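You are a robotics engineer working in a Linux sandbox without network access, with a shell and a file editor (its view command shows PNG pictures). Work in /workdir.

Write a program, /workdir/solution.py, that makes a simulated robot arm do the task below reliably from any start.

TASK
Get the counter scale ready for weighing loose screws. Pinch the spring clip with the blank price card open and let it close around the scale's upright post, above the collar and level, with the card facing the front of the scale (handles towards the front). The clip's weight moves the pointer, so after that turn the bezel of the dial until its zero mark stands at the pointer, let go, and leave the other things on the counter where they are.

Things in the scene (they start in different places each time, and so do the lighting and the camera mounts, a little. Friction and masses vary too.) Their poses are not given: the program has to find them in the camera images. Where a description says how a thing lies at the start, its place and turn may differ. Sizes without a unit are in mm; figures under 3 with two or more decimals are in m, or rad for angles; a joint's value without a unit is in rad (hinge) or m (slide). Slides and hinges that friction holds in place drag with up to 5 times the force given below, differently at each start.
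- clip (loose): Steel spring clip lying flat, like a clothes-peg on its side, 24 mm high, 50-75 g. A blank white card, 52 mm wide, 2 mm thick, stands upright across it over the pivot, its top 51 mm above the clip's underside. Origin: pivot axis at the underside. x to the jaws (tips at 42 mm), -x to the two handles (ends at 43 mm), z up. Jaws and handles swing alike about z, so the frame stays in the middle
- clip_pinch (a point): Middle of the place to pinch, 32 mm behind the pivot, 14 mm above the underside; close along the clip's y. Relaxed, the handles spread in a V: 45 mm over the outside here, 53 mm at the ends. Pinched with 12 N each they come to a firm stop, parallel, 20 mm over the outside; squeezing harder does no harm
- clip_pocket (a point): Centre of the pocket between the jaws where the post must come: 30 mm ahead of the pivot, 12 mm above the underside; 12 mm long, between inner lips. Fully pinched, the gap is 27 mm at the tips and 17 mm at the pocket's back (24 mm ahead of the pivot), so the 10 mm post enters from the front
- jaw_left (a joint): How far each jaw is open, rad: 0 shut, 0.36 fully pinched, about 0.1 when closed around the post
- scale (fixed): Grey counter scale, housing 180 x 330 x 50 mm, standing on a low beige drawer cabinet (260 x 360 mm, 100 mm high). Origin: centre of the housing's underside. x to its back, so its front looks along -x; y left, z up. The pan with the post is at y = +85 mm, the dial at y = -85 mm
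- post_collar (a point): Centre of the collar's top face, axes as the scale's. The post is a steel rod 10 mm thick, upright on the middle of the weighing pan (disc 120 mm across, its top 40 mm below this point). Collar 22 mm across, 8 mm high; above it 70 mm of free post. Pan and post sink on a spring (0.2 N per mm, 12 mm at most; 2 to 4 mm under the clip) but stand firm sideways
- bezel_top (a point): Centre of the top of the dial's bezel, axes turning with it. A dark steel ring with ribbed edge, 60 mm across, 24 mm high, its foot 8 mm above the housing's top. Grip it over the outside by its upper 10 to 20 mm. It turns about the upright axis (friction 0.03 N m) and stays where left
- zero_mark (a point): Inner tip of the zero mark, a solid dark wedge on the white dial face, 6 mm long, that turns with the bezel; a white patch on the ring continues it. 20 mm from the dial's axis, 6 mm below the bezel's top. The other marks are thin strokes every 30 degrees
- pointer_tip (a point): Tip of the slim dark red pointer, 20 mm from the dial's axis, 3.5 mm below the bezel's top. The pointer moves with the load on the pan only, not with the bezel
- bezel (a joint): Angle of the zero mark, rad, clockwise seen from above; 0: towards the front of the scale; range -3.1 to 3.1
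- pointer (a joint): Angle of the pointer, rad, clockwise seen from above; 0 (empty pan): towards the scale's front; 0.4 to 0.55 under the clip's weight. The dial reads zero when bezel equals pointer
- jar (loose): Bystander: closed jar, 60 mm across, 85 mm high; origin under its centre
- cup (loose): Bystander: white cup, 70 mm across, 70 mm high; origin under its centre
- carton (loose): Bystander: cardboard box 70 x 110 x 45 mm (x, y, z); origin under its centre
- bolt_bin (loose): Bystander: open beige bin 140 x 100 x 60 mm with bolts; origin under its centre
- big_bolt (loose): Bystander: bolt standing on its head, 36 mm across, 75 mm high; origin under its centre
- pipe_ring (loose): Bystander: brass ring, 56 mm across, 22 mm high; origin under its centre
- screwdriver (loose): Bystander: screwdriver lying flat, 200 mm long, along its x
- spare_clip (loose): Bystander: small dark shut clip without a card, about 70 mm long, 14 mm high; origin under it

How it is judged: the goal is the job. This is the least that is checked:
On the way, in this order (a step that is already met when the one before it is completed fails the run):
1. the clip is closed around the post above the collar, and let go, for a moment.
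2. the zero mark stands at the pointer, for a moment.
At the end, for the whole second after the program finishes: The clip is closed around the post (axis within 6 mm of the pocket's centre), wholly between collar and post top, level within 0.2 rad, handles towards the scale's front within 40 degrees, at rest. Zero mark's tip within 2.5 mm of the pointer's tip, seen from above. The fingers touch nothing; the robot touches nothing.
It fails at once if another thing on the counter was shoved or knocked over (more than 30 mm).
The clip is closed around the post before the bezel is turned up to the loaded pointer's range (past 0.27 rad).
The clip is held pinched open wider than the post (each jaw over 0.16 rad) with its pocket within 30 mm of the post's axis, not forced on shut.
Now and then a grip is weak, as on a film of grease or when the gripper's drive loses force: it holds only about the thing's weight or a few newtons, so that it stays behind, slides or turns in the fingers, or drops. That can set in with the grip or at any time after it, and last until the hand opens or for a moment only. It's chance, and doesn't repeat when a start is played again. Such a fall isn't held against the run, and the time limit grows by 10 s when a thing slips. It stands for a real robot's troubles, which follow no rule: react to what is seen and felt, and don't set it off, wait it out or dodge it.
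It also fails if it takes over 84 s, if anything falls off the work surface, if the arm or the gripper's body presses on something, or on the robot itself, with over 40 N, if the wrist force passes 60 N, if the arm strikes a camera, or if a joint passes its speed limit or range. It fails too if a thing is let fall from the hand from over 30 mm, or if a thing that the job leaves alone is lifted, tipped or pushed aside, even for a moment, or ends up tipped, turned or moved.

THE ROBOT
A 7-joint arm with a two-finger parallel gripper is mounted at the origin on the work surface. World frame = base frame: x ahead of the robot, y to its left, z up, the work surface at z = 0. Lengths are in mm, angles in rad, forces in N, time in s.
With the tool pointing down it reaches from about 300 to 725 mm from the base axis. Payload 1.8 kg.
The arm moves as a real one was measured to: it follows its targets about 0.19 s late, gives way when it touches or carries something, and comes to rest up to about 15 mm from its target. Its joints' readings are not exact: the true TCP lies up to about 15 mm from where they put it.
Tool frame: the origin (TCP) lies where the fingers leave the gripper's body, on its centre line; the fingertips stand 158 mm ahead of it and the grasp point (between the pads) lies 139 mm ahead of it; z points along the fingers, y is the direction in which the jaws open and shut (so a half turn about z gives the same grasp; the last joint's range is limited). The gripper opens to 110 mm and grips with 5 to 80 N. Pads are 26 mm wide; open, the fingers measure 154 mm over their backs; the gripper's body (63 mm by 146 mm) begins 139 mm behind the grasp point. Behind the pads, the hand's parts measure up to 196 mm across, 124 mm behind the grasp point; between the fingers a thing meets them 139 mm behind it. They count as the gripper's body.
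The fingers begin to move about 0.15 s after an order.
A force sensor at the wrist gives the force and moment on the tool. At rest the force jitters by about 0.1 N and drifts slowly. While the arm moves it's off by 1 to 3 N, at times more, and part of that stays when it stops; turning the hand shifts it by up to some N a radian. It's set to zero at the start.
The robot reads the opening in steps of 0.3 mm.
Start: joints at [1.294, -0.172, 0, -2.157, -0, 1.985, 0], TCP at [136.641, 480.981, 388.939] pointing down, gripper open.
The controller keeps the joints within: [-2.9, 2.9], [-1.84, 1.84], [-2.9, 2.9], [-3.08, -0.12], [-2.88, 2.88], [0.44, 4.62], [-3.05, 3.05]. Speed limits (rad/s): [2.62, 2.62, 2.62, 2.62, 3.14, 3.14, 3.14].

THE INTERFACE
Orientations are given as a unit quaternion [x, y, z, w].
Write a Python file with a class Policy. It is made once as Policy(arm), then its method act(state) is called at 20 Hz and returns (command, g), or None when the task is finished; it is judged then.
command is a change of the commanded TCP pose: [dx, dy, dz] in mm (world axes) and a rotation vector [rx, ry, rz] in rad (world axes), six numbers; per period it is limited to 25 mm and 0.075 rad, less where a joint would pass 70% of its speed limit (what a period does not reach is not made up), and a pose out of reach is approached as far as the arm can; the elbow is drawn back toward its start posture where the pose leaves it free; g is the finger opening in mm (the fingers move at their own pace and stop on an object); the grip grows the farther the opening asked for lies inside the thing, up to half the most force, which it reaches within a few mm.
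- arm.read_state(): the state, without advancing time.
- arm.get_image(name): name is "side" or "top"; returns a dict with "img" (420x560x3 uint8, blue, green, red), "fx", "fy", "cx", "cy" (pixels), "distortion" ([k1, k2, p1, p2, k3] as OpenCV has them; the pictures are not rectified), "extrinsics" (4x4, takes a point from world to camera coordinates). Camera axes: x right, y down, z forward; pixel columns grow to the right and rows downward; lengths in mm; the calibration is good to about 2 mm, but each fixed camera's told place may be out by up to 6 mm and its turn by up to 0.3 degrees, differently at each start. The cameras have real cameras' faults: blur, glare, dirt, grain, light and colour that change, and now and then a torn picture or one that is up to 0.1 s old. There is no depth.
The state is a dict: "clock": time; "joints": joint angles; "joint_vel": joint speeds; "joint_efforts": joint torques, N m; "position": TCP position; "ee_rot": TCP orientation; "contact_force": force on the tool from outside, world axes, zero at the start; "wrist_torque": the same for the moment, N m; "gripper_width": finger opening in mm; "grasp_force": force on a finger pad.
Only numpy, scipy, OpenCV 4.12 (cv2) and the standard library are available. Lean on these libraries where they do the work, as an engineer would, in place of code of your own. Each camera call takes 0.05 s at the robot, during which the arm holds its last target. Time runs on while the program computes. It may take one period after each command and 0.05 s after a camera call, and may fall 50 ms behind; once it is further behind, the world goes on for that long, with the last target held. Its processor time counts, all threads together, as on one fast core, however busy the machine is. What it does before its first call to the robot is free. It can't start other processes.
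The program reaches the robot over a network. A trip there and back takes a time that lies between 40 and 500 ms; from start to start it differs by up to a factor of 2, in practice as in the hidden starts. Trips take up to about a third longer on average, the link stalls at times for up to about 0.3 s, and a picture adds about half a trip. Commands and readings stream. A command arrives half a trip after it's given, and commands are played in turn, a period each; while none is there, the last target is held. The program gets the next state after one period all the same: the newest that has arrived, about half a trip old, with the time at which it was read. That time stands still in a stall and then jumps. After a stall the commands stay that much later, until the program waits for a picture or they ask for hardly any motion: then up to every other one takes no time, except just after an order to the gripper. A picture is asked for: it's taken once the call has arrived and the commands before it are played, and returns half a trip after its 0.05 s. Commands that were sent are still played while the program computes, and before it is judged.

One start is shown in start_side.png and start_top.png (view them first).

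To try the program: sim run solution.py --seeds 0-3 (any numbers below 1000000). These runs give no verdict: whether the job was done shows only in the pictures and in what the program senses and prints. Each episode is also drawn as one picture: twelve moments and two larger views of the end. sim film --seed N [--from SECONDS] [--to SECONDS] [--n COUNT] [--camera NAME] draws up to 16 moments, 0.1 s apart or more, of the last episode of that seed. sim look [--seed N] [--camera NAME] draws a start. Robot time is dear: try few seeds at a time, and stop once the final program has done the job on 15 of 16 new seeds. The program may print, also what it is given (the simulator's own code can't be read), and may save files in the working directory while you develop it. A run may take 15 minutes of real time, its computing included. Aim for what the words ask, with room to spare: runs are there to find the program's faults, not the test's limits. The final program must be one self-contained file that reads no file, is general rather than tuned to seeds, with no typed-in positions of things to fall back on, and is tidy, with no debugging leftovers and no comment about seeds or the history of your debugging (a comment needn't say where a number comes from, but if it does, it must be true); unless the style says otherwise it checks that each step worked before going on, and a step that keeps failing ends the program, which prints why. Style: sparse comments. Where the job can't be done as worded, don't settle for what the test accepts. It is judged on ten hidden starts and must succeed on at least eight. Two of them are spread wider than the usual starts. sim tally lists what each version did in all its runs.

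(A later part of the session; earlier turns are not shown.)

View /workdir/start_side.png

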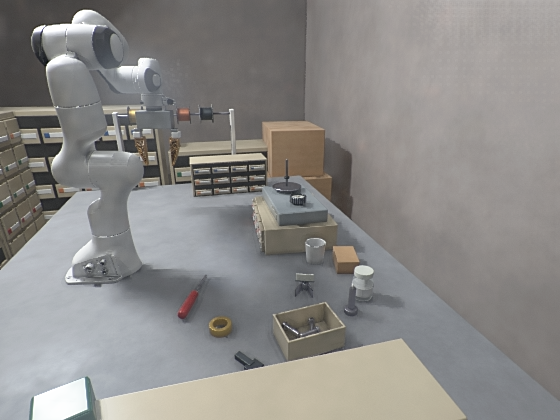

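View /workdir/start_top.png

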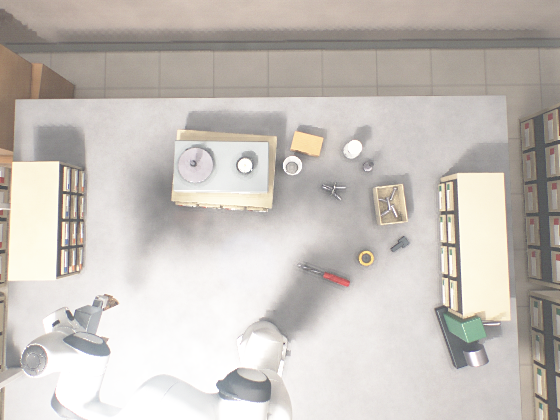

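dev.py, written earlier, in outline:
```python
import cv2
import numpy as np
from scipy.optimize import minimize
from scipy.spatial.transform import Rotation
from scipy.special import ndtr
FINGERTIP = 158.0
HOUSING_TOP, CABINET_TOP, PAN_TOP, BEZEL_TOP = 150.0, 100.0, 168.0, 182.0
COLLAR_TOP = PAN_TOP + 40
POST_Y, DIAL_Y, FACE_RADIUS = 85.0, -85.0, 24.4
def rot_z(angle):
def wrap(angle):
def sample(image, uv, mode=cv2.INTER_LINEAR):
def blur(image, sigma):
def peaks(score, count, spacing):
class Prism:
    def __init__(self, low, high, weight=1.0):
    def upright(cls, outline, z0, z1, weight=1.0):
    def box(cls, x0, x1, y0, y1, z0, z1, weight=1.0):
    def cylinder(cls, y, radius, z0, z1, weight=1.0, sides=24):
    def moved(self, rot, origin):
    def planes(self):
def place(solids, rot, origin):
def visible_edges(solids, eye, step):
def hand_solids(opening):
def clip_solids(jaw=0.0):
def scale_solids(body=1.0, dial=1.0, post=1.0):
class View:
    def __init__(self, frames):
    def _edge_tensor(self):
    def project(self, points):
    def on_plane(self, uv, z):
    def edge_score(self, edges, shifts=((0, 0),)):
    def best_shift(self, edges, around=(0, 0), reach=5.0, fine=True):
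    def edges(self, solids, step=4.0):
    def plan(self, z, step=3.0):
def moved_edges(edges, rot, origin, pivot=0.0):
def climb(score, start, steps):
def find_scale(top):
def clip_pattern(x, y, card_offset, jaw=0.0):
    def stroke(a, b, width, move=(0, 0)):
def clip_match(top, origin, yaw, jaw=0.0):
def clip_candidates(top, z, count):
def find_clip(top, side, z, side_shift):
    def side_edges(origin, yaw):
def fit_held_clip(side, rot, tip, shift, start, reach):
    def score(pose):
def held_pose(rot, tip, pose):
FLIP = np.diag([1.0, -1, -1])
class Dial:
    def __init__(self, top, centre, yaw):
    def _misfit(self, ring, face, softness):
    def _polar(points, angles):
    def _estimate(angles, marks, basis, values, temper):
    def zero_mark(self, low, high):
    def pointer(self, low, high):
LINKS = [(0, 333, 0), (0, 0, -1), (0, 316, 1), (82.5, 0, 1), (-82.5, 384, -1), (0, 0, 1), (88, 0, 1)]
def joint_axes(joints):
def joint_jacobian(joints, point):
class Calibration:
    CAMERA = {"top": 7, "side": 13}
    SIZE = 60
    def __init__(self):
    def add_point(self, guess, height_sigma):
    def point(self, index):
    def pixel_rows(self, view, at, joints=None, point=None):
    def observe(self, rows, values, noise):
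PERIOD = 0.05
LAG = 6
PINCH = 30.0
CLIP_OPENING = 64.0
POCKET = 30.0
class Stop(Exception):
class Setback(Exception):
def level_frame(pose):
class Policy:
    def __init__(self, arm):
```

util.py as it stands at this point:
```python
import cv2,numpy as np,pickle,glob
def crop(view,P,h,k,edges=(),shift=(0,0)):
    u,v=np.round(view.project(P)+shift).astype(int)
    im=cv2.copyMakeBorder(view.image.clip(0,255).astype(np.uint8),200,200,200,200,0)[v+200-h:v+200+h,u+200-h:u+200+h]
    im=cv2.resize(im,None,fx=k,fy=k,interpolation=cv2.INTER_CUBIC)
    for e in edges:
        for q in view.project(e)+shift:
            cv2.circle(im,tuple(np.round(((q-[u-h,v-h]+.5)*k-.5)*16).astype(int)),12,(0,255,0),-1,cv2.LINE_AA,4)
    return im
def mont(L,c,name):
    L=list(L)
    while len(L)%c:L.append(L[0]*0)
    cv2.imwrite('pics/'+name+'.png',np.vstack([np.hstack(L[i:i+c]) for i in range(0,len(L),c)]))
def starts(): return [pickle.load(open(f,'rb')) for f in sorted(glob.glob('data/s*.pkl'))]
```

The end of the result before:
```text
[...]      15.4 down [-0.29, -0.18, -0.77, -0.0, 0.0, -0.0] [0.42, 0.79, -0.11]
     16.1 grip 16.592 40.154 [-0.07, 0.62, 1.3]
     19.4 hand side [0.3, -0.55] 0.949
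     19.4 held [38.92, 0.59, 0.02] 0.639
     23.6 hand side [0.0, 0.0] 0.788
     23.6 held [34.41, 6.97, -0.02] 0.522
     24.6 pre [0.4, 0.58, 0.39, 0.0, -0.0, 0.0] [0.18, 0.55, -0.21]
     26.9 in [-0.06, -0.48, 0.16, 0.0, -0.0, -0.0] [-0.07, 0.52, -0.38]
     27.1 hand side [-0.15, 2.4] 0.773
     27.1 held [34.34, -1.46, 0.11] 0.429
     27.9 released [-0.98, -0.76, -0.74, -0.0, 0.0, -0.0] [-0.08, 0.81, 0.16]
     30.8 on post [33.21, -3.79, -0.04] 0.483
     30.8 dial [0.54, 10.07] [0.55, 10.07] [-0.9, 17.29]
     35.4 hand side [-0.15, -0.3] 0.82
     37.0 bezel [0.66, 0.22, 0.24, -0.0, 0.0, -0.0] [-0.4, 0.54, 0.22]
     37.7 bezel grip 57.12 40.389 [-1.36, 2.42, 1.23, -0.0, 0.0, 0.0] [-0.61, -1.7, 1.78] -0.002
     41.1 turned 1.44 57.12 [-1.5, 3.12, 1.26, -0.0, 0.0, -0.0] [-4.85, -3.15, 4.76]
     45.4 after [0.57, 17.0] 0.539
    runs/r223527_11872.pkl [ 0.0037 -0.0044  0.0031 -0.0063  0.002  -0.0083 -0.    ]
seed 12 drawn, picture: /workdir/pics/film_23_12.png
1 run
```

```bash
cd /workdir; cat > v4.py <<'E'
import sys; from dev import *; from util import *
def load(f): return pickle.load(open(f,'rb'))
if __name__=='__main__':
  L=[]
  for f in sys.argv[1:]:
    d=load(f);F=d['frames']
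    for t,k,a,tip,rot,x in d['notes']:
        if a[0]=='held':
            v=View([F[k-1][1]]);v.name='side';c=Calibration();sh=c.pixel_rows(v,tip)@x
            e=v.edges(place(clip_solids(.36),*held_pose(rot,tip,a[1])),5)[0];e2=v.edges(place(hand_solids(F[k-1][2]['gripper_width']),rot@FLIP,tip+rot[:,2]*158),8)[0]
            L+=[crop(v,tip+rot@[30,0,20],25,8,[],sh),crop(v,tip+rot@[30,0,20],25,8,[e,e2],sh)]
        if a[0]=='on post':
            v=View([g[1] for g in F[k-5:k-1]]);L+=[crop(v,d['post']+[0,0,230],25,8),crop(View([F[k-1][1]]),d['post']+[0,0,230],25,8),crop(v,d['dial']+[0,0,182],10,20)]
        if a[0]=='after':
            v=View([g[1] for g in F[k-4:k]]);L+=[crop(v,d['dial']+[0,0,182],10,20)]
  mont(L,4 if len(L)<13 else 5,'a')
E
python3 v4.py runs/r223527*
```

View /workdir/pics/a.png

View /workdir/pics/film_23_12.png

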